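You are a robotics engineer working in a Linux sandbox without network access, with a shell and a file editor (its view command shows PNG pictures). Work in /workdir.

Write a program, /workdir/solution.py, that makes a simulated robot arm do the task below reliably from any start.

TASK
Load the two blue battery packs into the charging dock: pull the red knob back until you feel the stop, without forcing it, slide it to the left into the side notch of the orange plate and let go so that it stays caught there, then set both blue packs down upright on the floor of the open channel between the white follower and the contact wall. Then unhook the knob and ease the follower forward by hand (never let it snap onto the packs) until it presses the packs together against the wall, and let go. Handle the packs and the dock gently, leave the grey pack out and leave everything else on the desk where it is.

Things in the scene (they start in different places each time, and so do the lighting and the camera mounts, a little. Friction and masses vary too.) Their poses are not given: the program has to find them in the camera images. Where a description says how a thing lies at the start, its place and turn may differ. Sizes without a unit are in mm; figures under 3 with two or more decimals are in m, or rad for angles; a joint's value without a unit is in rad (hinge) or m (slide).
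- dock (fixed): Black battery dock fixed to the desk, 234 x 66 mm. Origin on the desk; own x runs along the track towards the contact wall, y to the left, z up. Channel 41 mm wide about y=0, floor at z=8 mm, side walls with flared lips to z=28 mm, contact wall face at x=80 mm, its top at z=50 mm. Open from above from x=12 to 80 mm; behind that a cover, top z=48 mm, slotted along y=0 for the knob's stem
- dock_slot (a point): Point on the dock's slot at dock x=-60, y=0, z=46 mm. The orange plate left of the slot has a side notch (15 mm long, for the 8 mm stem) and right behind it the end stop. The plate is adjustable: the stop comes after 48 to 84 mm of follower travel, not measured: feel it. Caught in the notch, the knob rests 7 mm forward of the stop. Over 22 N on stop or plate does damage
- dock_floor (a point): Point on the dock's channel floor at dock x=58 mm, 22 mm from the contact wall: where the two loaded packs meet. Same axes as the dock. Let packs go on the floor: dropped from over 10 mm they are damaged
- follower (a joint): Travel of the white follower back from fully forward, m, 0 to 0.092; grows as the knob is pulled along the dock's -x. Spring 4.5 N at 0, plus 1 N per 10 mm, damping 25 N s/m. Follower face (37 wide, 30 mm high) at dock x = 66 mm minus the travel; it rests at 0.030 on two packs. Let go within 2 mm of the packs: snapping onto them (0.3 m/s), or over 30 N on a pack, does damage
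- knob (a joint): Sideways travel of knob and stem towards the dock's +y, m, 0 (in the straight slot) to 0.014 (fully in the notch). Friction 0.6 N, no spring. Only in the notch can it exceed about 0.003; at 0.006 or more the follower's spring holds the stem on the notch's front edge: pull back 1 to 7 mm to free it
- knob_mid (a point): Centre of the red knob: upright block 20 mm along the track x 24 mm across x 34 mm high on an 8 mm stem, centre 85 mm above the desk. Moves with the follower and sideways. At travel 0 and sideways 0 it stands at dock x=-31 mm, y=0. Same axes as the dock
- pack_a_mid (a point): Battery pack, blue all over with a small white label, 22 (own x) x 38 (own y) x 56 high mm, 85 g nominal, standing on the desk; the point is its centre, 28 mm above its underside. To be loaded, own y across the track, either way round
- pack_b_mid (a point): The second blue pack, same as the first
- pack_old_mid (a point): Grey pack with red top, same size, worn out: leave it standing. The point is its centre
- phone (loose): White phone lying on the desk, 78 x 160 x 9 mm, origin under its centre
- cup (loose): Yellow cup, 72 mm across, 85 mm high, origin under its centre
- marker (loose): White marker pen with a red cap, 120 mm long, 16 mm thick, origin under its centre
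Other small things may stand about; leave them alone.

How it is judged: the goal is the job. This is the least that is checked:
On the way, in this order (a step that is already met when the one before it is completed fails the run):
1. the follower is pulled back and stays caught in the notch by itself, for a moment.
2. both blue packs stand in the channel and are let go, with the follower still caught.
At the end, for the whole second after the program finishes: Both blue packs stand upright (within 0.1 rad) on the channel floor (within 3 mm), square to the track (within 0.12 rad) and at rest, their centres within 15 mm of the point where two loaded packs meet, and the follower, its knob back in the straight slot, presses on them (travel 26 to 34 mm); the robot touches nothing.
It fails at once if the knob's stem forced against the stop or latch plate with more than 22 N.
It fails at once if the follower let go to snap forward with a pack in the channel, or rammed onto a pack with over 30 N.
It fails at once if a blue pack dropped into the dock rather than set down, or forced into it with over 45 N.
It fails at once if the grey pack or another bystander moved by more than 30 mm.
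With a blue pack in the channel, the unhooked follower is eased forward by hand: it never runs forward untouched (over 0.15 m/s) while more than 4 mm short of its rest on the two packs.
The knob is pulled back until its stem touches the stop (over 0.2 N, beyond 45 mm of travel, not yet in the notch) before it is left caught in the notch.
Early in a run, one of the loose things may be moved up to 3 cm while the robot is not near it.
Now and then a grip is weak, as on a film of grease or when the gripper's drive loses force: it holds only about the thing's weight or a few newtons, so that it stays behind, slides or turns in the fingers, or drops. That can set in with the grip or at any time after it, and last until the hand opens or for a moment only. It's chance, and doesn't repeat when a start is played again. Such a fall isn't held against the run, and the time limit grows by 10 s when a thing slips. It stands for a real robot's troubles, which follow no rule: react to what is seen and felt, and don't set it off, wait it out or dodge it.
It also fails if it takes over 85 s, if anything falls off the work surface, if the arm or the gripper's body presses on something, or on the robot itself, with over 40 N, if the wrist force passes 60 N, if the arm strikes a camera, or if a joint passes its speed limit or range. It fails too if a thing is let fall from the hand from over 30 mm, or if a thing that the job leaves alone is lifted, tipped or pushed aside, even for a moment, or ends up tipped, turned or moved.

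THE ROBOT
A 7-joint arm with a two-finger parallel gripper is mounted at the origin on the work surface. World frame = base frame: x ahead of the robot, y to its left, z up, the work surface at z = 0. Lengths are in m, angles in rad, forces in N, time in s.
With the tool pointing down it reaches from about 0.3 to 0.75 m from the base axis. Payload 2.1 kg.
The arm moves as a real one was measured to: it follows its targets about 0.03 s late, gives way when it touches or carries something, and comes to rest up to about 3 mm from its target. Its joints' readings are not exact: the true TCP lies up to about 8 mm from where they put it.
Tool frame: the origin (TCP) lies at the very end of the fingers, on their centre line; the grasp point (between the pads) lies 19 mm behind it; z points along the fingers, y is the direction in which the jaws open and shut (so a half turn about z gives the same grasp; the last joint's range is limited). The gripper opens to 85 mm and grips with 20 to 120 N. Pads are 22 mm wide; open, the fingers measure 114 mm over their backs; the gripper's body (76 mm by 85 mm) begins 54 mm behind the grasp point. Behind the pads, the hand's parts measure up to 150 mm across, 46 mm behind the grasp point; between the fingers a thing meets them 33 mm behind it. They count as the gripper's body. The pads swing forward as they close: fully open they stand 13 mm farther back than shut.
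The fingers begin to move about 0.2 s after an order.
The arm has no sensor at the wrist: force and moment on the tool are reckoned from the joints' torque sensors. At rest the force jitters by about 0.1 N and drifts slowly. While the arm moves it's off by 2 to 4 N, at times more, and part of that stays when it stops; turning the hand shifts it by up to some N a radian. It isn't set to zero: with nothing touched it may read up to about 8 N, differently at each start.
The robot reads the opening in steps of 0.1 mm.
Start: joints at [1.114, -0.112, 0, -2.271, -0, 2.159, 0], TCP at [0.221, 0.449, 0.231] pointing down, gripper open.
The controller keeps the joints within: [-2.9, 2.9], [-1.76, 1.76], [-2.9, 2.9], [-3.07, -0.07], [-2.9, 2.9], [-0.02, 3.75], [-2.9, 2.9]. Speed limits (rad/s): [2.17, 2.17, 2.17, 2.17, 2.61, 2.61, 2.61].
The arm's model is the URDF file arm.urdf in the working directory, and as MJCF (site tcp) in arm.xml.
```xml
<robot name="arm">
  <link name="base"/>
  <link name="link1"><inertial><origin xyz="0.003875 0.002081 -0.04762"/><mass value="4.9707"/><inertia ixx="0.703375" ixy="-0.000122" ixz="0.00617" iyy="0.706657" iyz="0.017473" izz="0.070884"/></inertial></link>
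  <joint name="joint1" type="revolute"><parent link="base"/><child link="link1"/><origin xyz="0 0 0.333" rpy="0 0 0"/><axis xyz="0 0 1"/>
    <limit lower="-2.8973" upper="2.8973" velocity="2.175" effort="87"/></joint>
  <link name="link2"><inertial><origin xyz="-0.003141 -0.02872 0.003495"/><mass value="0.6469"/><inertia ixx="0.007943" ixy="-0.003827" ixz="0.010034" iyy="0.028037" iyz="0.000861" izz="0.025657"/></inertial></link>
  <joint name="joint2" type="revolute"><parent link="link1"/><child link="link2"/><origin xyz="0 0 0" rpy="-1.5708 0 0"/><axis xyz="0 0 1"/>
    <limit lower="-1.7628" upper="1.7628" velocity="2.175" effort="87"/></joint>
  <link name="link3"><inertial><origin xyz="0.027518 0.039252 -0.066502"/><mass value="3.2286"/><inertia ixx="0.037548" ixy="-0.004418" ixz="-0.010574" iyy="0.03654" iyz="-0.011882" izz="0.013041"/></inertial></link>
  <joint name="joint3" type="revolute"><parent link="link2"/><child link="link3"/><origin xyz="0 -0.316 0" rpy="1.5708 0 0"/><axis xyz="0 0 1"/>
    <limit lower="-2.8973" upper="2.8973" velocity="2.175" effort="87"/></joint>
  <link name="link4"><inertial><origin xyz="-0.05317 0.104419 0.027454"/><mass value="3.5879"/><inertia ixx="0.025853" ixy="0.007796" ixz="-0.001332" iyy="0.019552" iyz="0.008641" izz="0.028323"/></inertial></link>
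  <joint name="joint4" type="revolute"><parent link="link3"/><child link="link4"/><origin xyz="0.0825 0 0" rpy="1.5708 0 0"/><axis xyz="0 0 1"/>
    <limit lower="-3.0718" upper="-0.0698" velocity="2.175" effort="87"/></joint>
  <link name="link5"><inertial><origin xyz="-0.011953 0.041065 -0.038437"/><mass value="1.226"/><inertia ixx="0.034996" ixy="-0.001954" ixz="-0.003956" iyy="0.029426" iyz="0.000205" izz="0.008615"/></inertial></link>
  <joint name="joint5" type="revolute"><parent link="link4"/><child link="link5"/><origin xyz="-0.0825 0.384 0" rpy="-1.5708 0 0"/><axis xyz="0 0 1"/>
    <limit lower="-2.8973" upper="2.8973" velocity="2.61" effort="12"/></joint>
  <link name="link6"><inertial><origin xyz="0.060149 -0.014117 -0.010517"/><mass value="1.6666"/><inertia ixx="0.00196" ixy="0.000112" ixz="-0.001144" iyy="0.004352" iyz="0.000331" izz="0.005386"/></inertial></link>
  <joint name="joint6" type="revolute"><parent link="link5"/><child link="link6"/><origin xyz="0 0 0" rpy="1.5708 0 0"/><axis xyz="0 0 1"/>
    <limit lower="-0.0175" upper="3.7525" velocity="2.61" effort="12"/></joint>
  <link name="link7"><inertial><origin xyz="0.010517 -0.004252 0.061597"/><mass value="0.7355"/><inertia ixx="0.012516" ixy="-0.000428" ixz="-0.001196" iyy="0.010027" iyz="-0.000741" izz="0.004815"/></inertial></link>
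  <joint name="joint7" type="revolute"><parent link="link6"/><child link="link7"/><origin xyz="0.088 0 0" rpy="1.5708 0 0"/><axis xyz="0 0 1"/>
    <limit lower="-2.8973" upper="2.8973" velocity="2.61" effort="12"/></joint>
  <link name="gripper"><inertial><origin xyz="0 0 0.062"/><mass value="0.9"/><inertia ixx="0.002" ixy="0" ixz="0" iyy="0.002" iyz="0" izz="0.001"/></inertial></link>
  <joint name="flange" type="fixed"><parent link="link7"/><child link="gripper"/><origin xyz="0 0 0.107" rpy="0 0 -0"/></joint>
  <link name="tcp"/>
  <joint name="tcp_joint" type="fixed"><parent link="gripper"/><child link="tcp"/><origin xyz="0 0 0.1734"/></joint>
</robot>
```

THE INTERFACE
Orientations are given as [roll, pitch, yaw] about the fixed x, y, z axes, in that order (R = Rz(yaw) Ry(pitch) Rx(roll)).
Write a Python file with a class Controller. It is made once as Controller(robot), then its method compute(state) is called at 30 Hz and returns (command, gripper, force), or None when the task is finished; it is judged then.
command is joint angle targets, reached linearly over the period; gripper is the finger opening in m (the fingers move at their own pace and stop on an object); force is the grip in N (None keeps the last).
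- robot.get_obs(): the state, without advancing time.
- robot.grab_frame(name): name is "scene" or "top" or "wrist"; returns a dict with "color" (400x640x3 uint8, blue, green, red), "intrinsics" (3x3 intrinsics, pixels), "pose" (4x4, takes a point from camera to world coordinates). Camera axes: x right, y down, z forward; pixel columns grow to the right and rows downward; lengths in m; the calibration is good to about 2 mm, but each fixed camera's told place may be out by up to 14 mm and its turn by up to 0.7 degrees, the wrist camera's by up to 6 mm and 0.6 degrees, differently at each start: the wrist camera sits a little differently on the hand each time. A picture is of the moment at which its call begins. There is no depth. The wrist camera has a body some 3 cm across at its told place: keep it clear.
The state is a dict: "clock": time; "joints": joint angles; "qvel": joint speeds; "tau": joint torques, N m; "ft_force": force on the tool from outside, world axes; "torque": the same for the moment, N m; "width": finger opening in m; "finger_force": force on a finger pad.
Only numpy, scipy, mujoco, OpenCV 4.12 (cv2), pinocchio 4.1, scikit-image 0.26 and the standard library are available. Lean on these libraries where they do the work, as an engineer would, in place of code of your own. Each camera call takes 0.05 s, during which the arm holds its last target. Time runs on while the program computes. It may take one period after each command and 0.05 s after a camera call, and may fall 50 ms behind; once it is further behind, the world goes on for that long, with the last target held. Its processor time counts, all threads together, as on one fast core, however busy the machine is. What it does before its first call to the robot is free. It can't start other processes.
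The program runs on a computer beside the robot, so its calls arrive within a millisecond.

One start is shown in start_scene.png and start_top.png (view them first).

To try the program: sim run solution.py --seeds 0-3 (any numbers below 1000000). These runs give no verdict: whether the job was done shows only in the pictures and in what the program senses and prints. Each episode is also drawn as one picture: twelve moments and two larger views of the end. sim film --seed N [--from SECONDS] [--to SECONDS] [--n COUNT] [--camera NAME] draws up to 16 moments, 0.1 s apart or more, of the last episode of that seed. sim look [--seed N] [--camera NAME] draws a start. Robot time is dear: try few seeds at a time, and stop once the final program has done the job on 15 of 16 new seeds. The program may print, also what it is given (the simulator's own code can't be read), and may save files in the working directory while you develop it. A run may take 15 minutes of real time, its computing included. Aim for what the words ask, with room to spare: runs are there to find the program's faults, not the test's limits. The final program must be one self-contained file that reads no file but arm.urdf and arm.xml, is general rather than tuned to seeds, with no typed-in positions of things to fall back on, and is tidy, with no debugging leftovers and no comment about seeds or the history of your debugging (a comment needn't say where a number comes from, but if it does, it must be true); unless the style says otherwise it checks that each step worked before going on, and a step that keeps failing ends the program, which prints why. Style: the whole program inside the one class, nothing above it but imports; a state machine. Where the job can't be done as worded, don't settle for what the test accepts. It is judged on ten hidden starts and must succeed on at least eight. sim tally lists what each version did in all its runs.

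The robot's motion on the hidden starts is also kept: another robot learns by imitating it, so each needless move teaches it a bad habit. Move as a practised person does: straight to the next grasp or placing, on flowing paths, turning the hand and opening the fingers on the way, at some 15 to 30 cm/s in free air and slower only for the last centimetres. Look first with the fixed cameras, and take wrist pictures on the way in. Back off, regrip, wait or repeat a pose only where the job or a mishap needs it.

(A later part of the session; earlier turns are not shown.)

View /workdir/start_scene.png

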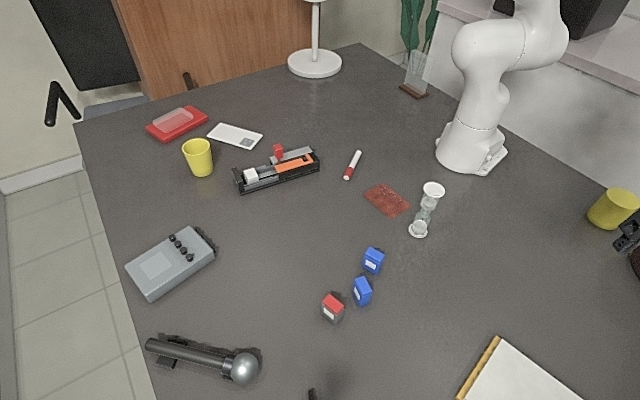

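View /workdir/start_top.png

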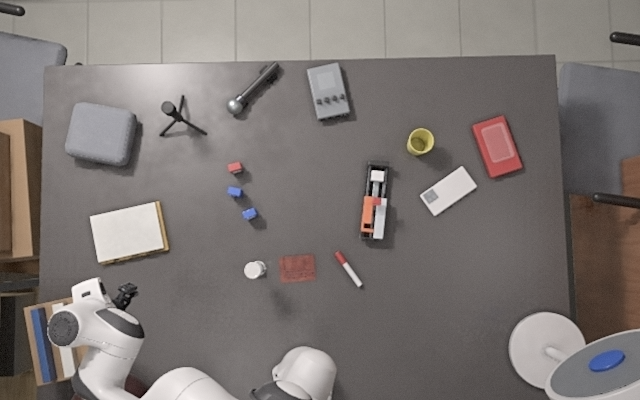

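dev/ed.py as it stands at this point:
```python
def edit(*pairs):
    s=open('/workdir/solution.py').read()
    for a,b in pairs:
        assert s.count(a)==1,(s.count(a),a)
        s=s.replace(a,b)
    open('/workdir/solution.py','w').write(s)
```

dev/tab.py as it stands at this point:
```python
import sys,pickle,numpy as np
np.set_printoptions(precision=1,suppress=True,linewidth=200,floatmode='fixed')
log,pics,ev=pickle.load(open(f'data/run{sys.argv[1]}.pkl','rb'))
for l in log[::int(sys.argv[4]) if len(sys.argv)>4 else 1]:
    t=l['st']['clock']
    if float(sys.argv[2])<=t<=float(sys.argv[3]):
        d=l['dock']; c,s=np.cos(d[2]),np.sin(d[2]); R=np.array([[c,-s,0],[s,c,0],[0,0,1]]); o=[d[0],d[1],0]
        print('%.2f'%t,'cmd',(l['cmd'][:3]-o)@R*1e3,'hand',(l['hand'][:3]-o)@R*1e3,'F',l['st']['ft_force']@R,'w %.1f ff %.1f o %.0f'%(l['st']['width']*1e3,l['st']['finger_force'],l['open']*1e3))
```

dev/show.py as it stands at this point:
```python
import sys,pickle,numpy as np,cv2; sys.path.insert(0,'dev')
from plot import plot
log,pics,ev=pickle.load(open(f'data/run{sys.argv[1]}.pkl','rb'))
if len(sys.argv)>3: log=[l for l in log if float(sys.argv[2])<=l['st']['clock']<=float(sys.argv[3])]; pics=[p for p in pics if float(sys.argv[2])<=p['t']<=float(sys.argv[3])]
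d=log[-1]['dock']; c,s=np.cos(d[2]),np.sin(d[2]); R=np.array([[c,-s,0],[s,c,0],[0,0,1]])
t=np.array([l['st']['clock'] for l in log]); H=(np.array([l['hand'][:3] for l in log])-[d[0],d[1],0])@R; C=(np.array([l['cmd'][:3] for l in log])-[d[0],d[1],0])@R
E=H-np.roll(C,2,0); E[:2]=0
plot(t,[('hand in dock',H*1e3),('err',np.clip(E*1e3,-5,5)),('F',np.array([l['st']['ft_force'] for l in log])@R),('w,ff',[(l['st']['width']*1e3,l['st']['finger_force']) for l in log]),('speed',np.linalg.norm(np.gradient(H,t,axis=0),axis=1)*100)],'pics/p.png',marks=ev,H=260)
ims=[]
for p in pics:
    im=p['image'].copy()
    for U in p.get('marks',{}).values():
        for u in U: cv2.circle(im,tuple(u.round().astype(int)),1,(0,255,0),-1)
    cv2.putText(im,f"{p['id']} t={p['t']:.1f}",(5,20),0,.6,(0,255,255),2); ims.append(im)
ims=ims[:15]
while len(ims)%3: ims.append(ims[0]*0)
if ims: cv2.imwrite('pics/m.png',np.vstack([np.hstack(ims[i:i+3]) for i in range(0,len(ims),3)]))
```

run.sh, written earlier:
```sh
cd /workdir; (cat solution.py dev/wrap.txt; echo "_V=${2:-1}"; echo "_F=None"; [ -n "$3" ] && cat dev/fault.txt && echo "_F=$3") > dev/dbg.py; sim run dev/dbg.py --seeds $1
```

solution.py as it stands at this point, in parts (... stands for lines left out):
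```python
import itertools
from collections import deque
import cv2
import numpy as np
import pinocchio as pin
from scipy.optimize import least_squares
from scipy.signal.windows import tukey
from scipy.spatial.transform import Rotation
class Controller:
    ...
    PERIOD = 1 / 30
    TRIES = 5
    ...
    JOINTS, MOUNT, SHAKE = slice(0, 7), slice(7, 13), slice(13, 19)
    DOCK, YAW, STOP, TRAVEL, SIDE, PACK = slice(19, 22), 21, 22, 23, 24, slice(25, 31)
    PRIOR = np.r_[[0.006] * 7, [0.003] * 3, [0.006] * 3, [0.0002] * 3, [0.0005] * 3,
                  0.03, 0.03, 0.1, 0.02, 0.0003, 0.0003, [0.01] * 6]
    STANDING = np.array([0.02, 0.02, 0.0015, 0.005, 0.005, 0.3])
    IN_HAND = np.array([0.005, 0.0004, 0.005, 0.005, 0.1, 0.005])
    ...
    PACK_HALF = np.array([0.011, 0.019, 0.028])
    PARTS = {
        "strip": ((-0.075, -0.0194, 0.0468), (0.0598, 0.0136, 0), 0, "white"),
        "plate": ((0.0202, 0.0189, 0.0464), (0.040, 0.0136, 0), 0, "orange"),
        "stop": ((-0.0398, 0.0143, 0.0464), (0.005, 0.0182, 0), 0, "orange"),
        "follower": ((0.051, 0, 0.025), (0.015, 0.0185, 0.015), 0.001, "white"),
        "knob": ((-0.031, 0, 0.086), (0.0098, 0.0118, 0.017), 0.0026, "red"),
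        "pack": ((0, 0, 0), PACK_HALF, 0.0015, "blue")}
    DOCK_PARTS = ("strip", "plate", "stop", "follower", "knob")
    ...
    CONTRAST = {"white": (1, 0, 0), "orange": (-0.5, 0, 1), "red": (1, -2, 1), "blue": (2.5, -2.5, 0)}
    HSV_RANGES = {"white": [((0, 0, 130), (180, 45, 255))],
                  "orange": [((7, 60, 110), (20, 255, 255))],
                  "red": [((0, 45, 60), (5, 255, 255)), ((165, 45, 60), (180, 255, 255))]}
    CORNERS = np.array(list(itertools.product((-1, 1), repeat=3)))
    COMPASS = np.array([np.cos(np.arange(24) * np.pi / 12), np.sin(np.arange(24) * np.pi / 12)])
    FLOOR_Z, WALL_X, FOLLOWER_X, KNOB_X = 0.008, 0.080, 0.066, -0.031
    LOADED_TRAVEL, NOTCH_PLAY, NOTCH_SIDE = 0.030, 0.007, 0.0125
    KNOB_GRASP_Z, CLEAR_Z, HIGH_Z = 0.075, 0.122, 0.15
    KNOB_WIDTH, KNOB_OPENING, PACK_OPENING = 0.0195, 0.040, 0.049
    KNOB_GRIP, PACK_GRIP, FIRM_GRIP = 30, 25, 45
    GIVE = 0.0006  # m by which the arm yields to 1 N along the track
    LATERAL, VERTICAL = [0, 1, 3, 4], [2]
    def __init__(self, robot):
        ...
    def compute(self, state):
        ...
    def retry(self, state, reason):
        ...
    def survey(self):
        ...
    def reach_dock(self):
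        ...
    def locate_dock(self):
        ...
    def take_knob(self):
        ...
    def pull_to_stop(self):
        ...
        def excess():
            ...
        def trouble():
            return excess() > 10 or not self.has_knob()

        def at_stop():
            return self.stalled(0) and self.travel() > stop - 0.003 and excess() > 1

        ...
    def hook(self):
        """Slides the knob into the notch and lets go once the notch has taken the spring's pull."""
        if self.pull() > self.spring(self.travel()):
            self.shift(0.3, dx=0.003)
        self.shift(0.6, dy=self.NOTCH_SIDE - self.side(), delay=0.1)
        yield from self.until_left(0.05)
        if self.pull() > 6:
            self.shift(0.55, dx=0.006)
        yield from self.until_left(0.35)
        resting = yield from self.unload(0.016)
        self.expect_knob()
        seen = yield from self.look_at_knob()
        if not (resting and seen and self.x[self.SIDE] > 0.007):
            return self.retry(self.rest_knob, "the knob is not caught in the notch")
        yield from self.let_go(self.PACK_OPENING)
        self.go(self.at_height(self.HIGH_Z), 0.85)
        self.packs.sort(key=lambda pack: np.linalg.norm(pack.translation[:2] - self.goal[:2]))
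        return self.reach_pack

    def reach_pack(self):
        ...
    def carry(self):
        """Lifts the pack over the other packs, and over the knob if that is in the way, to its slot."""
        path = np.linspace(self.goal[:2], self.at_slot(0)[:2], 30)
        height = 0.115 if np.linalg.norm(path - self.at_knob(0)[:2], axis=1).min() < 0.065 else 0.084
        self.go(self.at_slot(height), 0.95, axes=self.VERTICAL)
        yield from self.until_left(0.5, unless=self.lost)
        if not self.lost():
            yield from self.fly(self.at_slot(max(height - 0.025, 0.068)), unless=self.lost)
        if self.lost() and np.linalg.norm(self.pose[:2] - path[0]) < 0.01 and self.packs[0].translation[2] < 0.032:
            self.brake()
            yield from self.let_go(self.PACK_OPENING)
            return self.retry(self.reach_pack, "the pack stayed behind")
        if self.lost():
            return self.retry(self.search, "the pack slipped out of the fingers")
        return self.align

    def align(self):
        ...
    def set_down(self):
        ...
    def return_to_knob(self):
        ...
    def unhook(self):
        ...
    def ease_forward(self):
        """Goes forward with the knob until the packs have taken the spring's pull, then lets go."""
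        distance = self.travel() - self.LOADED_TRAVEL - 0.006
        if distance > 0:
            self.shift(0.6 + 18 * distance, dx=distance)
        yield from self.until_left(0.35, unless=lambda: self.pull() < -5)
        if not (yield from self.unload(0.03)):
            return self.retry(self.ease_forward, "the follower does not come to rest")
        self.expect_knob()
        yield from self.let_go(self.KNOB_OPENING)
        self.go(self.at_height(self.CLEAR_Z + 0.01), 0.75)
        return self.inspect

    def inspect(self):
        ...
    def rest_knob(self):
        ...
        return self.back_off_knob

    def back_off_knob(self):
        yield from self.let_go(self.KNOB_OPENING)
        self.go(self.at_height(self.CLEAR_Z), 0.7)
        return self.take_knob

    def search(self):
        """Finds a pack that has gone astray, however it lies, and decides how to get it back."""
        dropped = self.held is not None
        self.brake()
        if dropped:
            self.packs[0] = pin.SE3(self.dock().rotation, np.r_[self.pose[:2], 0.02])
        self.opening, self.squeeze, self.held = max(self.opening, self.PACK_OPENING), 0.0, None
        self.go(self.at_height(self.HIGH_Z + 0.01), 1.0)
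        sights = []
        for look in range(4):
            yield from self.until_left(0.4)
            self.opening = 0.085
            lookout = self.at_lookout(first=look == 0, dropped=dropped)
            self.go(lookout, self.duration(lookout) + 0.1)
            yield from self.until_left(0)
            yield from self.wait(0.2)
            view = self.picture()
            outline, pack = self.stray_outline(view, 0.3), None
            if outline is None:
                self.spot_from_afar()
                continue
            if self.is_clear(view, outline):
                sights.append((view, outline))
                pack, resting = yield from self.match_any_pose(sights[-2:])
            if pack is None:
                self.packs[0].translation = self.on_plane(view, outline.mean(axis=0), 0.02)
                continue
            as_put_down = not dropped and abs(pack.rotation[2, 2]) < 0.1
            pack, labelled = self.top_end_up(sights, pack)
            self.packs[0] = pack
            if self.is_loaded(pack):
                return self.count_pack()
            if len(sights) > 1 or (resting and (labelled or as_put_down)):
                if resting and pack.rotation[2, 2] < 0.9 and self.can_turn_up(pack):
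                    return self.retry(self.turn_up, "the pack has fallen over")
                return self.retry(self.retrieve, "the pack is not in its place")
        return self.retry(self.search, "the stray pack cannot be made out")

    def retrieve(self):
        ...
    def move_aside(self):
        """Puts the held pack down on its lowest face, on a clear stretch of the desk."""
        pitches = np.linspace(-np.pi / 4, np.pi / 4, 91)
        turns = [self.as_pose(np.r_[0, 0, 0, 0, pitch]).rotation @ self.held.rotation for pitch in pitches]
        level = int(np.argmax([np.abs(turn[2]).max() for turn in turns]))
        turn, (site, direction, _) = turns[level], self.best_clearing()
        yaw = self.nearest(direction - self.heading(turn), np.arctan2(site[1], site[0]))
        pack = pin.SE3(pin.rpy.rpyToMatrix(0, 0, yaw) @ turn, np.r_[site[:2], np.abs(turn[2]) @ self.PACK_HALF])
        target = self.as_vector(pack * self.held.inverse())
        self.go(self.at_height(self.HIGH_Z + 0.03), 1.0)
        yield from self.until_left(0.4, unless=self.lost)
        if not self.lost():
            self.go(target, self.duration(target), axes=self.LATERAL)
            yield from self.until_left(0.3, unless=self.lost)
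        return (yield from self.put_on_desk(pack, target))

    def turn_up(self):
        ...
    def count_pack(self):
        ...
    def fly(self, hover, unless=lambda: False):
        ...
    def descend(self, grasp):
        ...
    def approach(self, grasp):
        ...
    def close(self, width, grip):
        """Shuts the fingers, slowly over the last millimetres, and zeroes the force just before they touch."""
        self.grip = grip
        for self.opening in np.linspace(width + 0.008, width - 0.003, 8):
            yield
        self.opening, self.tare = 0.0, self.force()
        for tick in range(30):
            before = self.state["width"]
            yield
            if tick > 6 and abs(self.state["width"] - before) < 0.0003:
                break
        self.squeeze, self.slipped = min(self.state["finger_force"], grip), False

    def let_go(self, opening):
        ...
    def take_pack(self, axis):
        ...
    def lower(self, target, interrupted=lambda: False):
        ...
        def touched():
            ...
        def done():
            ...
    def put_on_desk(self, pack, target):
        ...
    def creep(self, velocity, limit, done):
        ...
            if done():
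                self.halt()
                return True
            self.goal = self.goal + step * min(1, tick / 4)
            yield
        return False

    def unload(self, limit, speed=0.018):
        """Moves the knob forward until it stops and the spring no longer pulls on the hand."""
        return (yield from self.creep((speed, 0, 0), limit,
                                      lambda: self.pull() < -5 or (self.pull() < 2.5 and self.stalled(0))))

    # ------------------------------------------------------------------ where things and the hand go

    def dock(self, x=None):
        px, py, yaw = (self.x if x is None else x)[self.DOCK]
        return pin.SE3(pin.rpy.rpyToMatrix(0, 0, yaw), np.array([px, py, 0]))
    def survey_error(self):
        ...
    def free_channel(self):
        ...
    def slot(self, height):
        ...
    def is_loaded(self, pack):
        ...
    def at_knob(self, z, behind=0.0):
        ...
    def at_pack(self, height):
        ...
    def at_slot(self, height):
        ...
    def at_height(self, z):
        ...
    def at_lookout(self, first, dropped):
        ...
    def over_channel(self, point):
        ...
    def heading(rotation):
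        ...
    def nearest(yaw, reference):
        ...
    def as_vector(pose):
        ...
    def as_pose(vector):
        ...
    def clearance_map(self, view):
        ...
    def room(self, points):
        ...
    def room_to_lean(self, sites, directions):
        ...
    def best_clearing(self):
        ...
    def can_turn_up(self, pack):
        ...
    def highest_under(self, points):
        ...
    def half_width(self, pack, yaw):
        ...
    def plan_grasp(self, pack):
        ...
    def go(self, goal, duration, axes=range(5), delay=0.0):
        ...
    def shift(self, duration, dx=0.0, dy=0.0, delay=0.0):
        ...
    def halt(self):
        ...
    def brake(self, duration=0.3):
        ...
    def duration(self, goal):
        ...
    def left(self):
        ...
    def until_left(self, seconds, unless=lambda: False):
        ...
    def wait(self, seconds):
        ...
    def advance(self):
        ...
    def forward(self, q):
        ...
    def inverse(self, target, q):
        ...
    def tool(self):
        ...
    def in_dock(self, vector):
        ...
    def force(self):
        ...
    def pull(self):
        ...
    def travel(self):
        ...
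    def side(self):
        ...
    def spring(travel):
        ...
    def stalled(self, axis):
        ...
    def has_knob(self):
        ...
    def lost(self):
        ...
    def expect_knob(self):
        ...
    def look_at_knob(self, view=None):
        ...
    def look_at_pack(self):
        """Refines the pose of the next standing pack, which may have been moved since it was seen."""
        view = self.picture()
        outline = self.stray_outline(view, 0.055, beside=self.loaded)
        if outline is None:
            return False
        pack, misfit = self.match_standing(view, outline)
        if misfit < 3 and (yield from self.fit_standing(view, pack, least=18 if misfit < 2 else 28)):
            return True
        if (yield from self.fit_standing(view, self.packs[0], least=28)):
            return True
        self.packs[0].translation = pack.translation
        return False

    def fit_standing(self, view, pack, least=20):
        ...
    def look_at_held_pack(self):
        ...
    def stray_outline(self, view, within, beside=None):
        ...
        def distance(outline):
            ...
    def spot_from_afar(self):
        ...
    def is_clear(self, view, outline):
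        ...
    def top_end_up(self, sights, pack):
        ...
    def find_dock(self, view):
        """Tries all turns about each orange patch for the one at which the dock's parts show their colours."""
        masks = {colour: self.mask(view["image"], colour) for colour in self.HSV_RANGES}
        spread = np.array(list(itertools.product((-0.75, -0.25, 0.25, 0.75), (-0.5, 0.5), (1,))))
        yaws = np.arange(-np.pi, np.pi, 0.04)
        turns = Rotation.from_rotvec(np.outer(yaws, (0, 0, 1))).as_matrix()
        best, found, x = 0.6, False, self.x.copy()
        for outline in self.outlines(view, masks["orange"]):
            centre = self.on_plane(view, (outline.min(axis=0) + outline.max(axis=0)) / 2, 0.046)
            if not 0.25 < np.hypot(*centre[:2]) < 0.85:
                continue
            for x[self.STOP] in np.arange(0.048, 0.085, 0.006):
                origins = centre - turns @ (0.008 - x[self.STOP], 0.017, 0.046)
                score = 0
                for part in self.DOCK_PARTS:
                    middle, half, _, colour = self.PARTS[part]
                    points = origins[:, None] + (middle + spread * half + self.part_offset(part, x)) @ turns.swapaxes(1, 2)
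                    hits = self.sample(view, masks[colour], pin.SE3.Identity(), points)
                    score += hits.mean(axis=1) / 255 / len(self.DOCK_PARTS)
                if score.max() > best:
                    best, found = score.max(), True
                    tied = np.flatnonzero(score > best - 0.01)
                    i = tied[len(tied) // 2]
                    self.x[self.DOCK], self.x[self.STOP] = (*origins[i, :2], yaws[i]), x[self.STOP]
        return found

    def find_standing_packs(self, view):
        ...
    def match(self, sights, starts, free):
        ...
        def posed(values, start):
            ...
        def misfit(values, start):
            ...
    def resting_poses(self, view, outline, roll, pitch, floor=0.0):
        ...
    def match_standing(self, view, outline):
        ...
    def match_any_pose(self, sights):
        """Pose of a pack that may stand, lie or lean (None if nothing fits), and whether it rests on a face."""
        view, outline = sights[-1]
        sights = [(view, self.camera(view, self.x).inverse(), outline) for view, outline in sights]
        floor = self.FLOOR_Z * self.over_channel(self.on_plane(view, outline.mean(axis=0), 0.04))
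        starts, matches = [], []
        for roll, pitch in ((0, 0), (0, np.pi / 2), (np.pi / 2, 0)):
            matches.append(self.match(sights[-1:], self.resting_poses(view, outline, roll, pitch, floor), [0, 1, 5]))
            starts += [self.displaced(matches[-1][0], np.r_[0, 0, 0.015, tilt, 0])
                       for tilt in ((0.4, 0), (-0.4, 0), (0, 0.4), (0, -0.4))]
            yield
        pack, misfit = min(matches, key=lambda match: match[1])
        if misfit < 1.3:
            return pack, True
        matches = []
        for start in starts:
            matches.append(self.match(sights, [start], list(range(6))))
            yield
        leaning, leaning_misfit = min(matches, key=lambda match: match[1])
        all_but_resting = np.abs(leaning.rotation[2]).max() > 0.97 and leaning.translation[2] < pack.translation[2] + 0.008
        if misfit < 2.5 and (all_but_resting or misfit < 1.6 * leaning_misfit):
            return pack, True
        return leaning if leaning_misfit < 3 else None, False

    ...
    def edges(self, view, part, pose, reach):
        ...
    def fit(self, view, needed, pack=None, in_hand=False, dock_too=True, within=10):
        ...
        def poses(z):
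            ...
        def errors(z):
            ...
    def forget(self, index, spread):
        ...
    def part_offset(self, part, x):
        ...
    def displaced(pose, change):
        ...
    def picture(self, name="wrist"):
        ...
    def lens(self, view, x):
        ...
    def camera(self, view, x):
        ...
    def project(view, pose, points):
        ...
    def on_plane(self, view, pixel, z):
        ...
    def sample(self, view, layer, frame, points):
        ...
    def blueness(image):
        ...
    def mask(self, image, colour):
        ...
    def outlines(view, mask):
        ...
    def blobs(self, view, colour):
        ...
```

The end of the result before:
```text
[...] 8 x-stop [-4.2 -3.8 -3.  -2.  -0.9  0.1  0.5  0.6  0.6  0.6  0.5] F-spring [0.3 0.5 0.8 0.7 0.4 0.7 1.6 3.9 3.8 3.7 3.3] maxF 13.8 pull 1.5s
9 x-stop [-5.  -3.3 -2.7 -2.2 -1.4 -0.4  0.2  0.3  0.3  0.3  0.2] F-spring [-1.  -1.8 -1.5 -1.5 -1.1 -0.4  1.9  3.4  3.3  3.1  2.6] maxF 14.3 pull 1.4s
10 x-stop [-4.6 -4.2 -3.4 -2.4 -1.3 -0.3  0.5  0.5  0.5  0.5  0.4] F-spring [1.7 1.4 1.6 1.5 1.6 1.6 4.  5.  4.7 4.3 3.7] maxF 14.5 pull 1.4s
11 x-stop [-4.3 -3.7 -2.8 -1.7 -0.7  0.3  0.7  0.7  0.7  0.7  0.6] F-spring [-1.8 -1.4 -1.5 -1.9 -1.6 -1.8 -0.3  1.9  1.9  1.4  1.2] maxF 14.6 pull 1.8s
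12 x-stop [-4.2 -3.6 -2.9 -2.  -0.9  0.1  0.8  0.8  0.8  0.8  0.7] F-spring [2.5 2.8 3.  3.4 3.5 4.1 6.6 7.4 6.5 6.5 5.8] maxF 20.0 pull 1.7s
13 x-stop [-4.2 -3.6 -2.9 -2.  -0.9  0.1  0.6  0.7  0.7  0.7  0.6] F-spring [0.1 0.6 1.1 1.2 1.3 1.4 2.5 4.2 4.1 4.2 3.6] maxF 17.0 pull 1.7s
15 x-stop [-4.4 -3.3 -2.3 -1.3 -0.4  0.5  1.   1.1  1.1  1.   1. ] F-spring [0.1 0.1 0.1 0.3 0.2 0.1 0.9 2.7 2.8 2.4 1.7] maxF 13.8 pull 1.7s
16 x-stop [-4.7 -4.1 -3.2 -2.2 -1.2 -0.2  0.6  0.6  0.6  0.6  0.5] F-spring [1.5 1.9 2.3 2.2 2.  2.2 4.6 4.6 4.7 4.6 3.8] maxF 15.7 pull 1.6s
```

```bash
cd /workdir; python - <<'E'
import sys; sys.path.insert(0,'dev')
from ed import edit
edit(('return excess() > 10 or','return excess() > 11 or'),
('self.travel() > stop - 0.003 and excess() > 1','self.travel() > stop - 0.0015 and excess() > 1'),
('resting = yield from self.unload(0.016)','resting = yield from self.unload(0.016, self.x[self.STOP] - self.NOTCH_PLAY)'),
('self.unload(0.03))','self.unload(0.03, self.LOADED_TRAVEL))'),
('''    def unload(self, limit, speed=0.018):
        """Moves the knob forward until it stops and the spring no longer pulls on the hand."""
        return (yield from self.creep((speed, 0, 0), limit,
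                                      lambda: self.pull() < -5 or (self.pull() < 2.5 and self.stalled(0))))
''','''    def unload(self, limit, rest=np.inf, speed=0.018):
        """Moves the knob forward until the spring no longer pulls at the travel `rest`, or it is blocked before."""
        def resting():
            return self.pull() < -4 or (self.pull() < 2.5 and self.stalled(0) and self.travel() < rest + 0.002)

        return (yield from self.creep((speed, 0, 0), limit, resting))
'''),
('unless=lambda: self.pull() < -5)','unless=lambda: self.pull() < -4)'),
('''        if not self.lost():
            yield from self.fly(self.at_slot(max(height - 0.025, 0.068)), unless=self.lost)
        if self.lost() and np.linalg.norm(self.pose[:2] - path[0]) < 0.01 and self.packs[0].translation[2] < 0.032:
            self.brake()
            yield from self.let_go(self.PACK_OPENING)
            return self.retry(self.reach_pack, "the pack stayed behind")
''','''        from_desk = self.packs[0].translation[2] < self.PACK_HALF[2] + 0.004
        if from_desk and (self.lost() or self.state["finger_force"] < 0.4 * self.PACK_GRIP):
            return self.retry(self.regrip, "the grip is too weak to lift the pack")
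        if not self.lost():
            yield from self.fly(self.at_slot(max(height - 0.025, 0.068)), unless=self.lost)
'''),
('''    def search(self):''','''    def regrip(self):
        """Takes a fresh grip on a pack that has stayed behind or hangs loosely in the fingers."""
        grasp = self.at_height(self.packs[0].translation[2] + 0.001)
        self.brake()
        yield from self.until_left(0, unless=self.lost)
        if not self.lost():
            yield from self.lower(grasp)
        lost = self.lost()
        yield from self.let_go(self.PACK_OPENING)
        if lost:
            return self.reach_pack
        yield from self.descend(grasp)
        yield from self.take_pack(1)
        return self.carry

    def search(self):'''),
('''        for self.opening in np.linspace(width + 0.008, width - 0.003, 8):
            yield
''','''        for opening in np.linspace(width + 0.008, width - 0.003, 8):
            self.opening = opening
            yield
'''),
('''            for x[self.STOP] in np.arange(0.048, 0.085, 0.006):
                origins = centre - turns @ (0.008 - x[self.STOP], 0.017, 0.046)
''','''            for stop in np.arange(0.048, 0.085, 0.006):
                x[self.STOP] = stop
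                origins = centre - turns @ (0.008 - stop, 0.017, 0.046)
'''),
('yaws[i]), x[self.STOP]','yaws[i]), stop'),
('''                    points = origins[:, None] + (middle + spread * half + self.part_offset(part, x)) @ turns.swapaxes(1, 2)
                    hits = self.sample(view, masks[colour], pin.SE3.Identity(), points)
''','''                    points = (middle + spread * half + self.part_offset(part, x)) @ turns.swapaxes(1, 2)
                    hits = self.sample(view, masks[colour], pin.SE3.Identity(), origins[:, None] + points)
'''),
('''        all_but_resting = np.abs(leaning.rotation[2]).max() > 0.97 and leaning.translation[2] < pack.translation[2] + 0.008
''','''        all_but_resting = (np.abs(leaning.rotation[2]).max() > 0.97
                           and leaning.translation[2] < pack.translation[2] + 0.008)
'''),
('''        """Refines the pose of the next standing pack, which may have been moved since it was seen."""''','''        """Refines the pose of the next standing pack, which may have been moved since the survey."""'''),
)
E
awk 'length>120{print FILENAME": "FNR": "length}' solution.py; cat >> dev/fault.txt <<'E'
def weak():
    def f(s,st,n,r): return r
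    B=Controller.compute
    def c(s,st):
        if s.step.__name__=='carry' and not s.attempts and not s.loaded and s.pose[2]>0.04: st=dict(st,finger_force=8.0)
        return B(s,st)
    Controller.compute=c
    return f
def knob(state,delay,w):
    def f(s,st,n,r):
        if n==state and not hasattr(s,'_t0'): s._t0=st['clock']+delay; print('  INJECT',s._t0)
        if hasattr(s,'_t0') and not hasattr(s,'_over') and st['clock']>s._t0:
            if s.opening>0: s._over=1
            else: return r[0],w,r[2]
        return r
    return f
E
bash dev/run.sh 12-12 0 "drop(1,height=0.06)"; bash dev/run.sh 16-16 0 "weak()"; bash dev/run.sh 17-17 0 "knob('pull_to_stop',0.4,0.05)"
```

```text
seed 12: ran (30.92 s)
  peaks (forces smoothed over 0.04 s; joint_speed as a share of its limit): {'wrist_N': 17.76, 'joint_speed': 0.61}
  printed:
      15.2 lowered 0.3
      INJECT 21.48
      21.7 lowered 38.5
      DIP 21.72 set_down ff 0.0
    Trying again: the pack slipped or met something above the floor.
      22.1 pic9 ok=False [32, 33, 0, 36, 0, 24] stop/trav/side [80.3 72.5 12.2] pack [0. 0. 0. 0. 0. 0.]
    Trying again: the pack slipped out of the fingers.
      24.2 match n=1 resting=False (array([37.5, -6.8, 53.9]), array([-3., 42., 91.]))
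        labelled False [ -6. -41.  91.]
      25.5 match n=2 resting=False (array([37.7, -6.8, 45.7]), array([ 4., 48., 87.]))
        labelled False [-11. -47.  87.]
    Trying again: the pack is not in its place.
      28.0 pic12 ok=False [36, 42, 0, 32, 0, 23] stop/trav/side [80.3 72.5 12.2] pack [0. 0. 0. 0. 0. 0.]
      28.0 pic12 ok=False [36, 41, 0, 32, 0, 20] stop/trav/side [80.3 72.5 12.2] pack [0. 0. 0. 0. 0. 0.]
    Trying again: the pack in the fingers is not seen clearly.
      28.4 pic13 ok=False [36, 41, 0, 33, 0, 24] stop/trav/side [80.3 72.5 12.2] pack [0. 0. 0. 0. 0. 0.]
      28.4 pic13 ok=False [36, 41, 0, 31, 0, 22] stop/trav/side [80.3 72.5 12.2] pack [0. 0. 0. 0. 0. 0.]
    Trying again: the pack in the fingers is not seen clearly.
      28.7 pic14 ok=False [35, 41, 0, 25, 0, 26] stop/trav/side [80.3 72.5 12.2] pack [0. 0. 0. 0. 0. 0.]
      28.7 pic14 ok=False [35, 41, 0, 25, 0, 24] stop/trav/side [80.3 72.5 12.2] pack [0. 0. 0. 0. 0. 0.]
    Trying again: the pack in the fingers is not seen clearly.
      29.0 pic15 ok=False [35, 39, 0, 32, 0, 26] stop/trav/side [80.3 72.5 12.2] pack [0. 0. 0. 0. 0. 0.]
      29.0 pic15 ok=False [35, 40, 0, 32, 0, 21] stop/trav/side [80.3 72.5 12.2] pack [0. 0. 0. 0. 0. 0.]
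    Trying again: the pack in the fingers is not seen clearly.
      29.3 pic16 ok=False [35, 40, 0, 31, 0, 27] stop/trav/side [80.3 72.5 12.2] pack [0. 0. 0. 0. 0. 0.]
      29.3 pic16 ok=False [35, 40, 0, 31, 0, 22] stop/trav/side [80.3 72.5 12.2] pack [0. 0. 0. 0. 0. 0.]
    Giving up: the pack in the fingers is not seen clearly.
    reach_dock@0.0 locate_dock@3.2 take_knob@3.3 pull_to_stop@5.4 hook@7.1 reach_pack@8.9 carry@12.1 align@13.8 set_down@13.9 reach_pack@15.6 carry@19.0 align@21.1 set_down@21.2 align@22.1 search@22.2 retrieve@25.5 carry@27.3 align@28.0
    log 17 final [80.3 72.5 12.2] max cpu ms 58
seed 12 drawn, picture: /workdir/pics/film_24_12.png
1 run
seed 16: ran (34.68 s)
  peaks (forces smoothed over 0.04 s; joint_speed as a share of its limit): {'wrist_N': 14.94, 'joint_speed': 0.7}
  printed:
      DIP 11.95 carry ff 8.0
    Trying again: the grip is too weak to lift the pack.
      13.9 lowered -0.4
      18.6 lowered -0.5
      27.1 lowered 2.1
    Both packs are loaded.
    reach_dock@0.0 locate_dock@3.2 take_knob@3.3 pull_to_stop@5.3 hook@6.8 reach_pack@8.5 carry@11.7 regrip@12.2 carry@15.2 align@17.1 set_down@17.2 reach_pack@18.9 carry@23.1 align@25.8 set_down@25.9 return_to_knob@27.4 take_knob@28.0 unhook@30.0 ease_forward@31.1 inspect@32.5
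    log 18 final [49.7 30.2 -0.3] max cpu ms 68
seed 16 drawn, picture: /workdir/pics/film_25_16.png
1 run
seed 17: ran (33.5 s)
  peaks (forces smoothed over 0.04 s; joint_speed as a share of its limit): {'wrist_N': 17.37, 'joint_speed': 0.7}
  printed:
      INJECT 5.550000000000001
      DIP 5.82 pull_to_stop ff 4.9
    Trying again: the knob did not reach the stop.
      18.9 lowered -1.2
      25.3 lowered -1.2
    Both packs are loaded.
    reach_dock@0.0 locate_dock@3.0 take_knob@3.1 pull_to_stop@5.2 rest_knob@5.8 back_off_knob@7.4 take_knob@7.7 pull_to_stop@9.3 hook@10.9 reach_pack@12.7 carry@15.7 align@17.4 set_down@17.5 reach_pack@19.2 carry@22.1 align@23.8 set_down@23.8 return_to_knob@25.6 take_knob@26.3 unhook@28.3 ease_forward@29.5 inspect@31.4
    log 19 final [74.9 30.4 -0.4] max cpu ms 52
seed 17 drawn, picture: /workdir/pics/film_26_17.png
1 run
```

```bash
cd /workdir; python dev/tab.py 18 26.3 27.4; python dev/show.py 18; cp pics/p.png pics/p2.png;  python dev/tab.py 17 26.7 28 3;  python dev/show.py 17 24 28.5
```

View /workdir/pics/m.png

View /workdir/pics/p2.png

```text
26.32 cmd [39.3  0.1 80.8] hand [37.9 -0.1 85.8] F [-0.5  2.9 -0.3] w 37.6 ff 25.7 o 0
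26.35 cmd [39.3  0.1 77.7] hand [38.1 -0.1 82.2] F [-0.6  2.3 -1.2] w 37.6 ff 25.7 o 0
26.38 cmd [39.3  0.1 74.6] hand [38.4 -0.2 78.9] F [-1.1  3.3 -0.8] w 37.6 ff 25.7 o 0
26.42 cmd [39.3  0.1 71.6] hand [38.6 -0.2 75.8] F [-2.1  3.0 -0.9] w 37.6 ff 25.7 o 0
26.45 cmd [39.3  0.1 68.5] hand [38.7 -0.2 72.9] F [-2.7  3.1 -0.9] w 37.6 ff 25.7 o 0
26.48 cmd [39.3  0.1 65.5] hand [38.8 -0.2 70.1] F [-2.6  2.6 -0.6] w 37.6 ff 25.7 o 0
26.52 cmd [39.3  0.1 62.5] hand [38.9 -0.2 67.4] F [-3.0  2.7 -1.0] w 37.6 ff 25.7 o 0
26.55 cmd [39.3  0.1 59.4] hand [38.9 -0.2 64.6] F [-2.8  2.8 -0.7] w 37.6 ff 25.7 o 0
26.58 cmd [39.3  0.1 56.4] hand [39.0 -0.1 61.8] F [-3.3  3.3 -0.4] w 37.6 ff 25.7 o 0
26.62 cmd [39.3  0.1 53.5] hand [39.0 -0.1 58.8] F [-2.9  2.3 -0.1] w 37.6 ff 25.7 o 0
26.65 cmd [39.3  0.1 50.9] hand [39.0 -0.1 55.7] F [-2.5  2.5 -0.4] w 37.6 ff 25.7 o 0
26.68 cmd [39.3  0.1 48.5] hand [39.0 -0.1 52.7] F [-2.7  3.5  0.3] w 37.6 ff 25.7 o 0
26.72 cmd [39.3  0.1 46.5] hand [39.0 -0.0 49.7] F [-2.3  4.0  0.0] w 37.6 ff 25.7 o 0
26.75 cmd [39.3  0.1 44.7] hand [39.0 -0.0 46.9] F [-0.8  3.4 -0.4] w 37.6 ff 25.7 o 0
26.78 cmd [39.3  0.1 43.3] hand [39.0 -0.0 44.5] F [-1.2  3.3 -0.3] w 37.6 ff 25.7 o 0
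26.82 cmd [39.3  0.1 42.0] hand [39.0 -0.0 42.6] F [-0.3  3.2  0.5] w 37.6 ff 25.7 o 0
26.85 cmd [39.3  0.1 41.1] hand [39.1 -0.0 41.1] F [0.1 3.2 0.6] w 37.6 ff 25.7 o 0
26.88 cmd [39.3  0.1 40.4] hand [39.1 -0.0 40.1] F [0.6 3.6 0.8] w 37.6 ff 25.7 o 0
26.92 cmd [39.3  0.1 39.8] hand [39.2 -0.0 39.4] F [0.7 3.6 1.1] w 37.6 ff 25.7 o 0
26.95 cmd [39.3  0.1 39.4] hand [39.2 -0.0 39.0] F [0.5 3.5 1.3] w 37.6 ff 25.7 o 0
26.98 cmd [39.3  0.1 39.0] hand [39.2 -0.0 38.9] F [0.4 3.4 1.5] w 37.6 ff 25.7 o 0
27.02 cmd [39.3  0.1 38.6] hand [39.2 -0.0 38.8] F [0.6 3.4 1.6] w 37.6 ff 25.7 o 0
27.05 cmd [39.3  0.1 38.6] hand [39.2  0.0 38.7] F [0.4 3.4 1.7] w 37.6 ff 25.7 o 49
27.08 cmd [39.3  0.1 38.6] hand [39.2  0.0 38.6] F [0.5 3.3 1.7] w 37.6 ff 25.7 o 49
27.12 cmd [39.3  0.1 38.6] hand [39.2  0.0 38.5] F [0.4 3.7 1.6] w 37.6 ff 25.7 o 49
27.15 cmd [39.3  0.1 38.6] hand [39.2  0.0 38.3] F [0.2 3.2 1.5] w 37.6 ff 25.7 o 49
27.18 cmd [39.3  0.1 38.6] hand [39.2  0.0 38.2] F [0.3 3.2 1.7] w 37.6 ff 25.7 o 49
27.22 cmd [39.3  0.1 38.6] hand [39.2  0.0 38.2] F [0.4 3.3 1.7] w 37.6 ff 25.7 o 49
27.25 cmd [39.3  0.1 38.6] hand [39.2  0.0 38.2] F [0.2 3.4 1.8] w 37.6 ff 25.7 o 49
27.28 cmd [39.3  0.1 38.7] hand [39.3  0.0 38.2] F [0.0 3.4 2.9] w 41.2 ff 0.0 o 49
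27.37 cmd [39.4 -0.1 39.0] hand [39.6 -0.2 38.3] F [0.1 3.3 2.7] w 48.9 ff 0.0 o 49
27.40 cmd [39.4 -0.1 39.7] hand [39.6 -0.2 38.4] F [-0.0  3.5  2.6] w 49.0 ff 0.0 o 49
26.70 cmd [37.7 -6.8 49.0] hand [37.6 -6.4 56.6] F [-0.4  5.2  1.4] w 74.8 ff 0.0 o 75
26.80 cmd [37.7 -6.8 41.4] hand [37.5 -6.5 44.2] F [-0.1  5.6 -2.0] w 74.8 ff 0.0 o 43
26.90 cmd [37.7 -6.8 38.5] hand [37.7 -6.6 36.5] F [-0.6  5.3 -1.6] w 74.8 ff 0.0 o 38
27.00 cmd [37.7 -6.8 38.3] hand [38.2 -6.7 36.2] F [-0.6  6.1 -0.8] w 66.7 ff 0.0 o 0
27.10 cmd [37.7 -6.8 38.3] hand [ 39.5 -10.0  38.8] F [0.3 1.8 1.4] w 52.1 ff 2.4 o 0
27.20 cmd [37.7 -6.8 38.3] hand [ 39.9 -11.2  40.7] F [0.3 1.6 3.9] w 47.2 ff 23.0 o 0
27.30 cmd [37.7 -6.8 38.5] hand [ 39.8 -11.0  41.1] F [1.5 0.5 4.8] w 46.9 ff 23.7 o 0
27.40 cmd [37.7 -6.8 41.8] hand [ 39.8 -10.8  41.5] F [1.7 0.1 3.4] w 46.7 ff 22.9 o 0
27.50 cmd [37.7 -6.8 50.5] hand [39.8 -9.9 45.3] F [1.8 2.1 1.7] w 44.6 ff 23.0 o 0
27.60 cmd [37.7 -6.8 62.9] hand [38.4 -6.6 53.5] F [ 0.6  5.8 -2.9] w 41.7 ff 23.8 o 0
27.70 cmd [37.7 -6.8 75.9] hand [37.3 -3.3 65.4] F [-0.4  6.8 -2.1] w 41.7 ff 23.8 o 0
27.80 cmd [38.0 -6.0 88.6] hand [37.2 -4.4 80.2] F [-0.3  6.2 -1.6] w 41.7 ff 23.8 o 0
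27.90 cmd [38.9 -3.4 99.9] hand [36.2 -5.0 93.0] F [-0.4  4.9 -1.2] w 41.7 ff 23.8 o 0
28.00 cmd [ 39.8  -0.8 106.6] hand [ 36.8  -2.5 103.0] F [ 0.9  5.3 -1.2] w 41.7 ff 23.8 o 0
```

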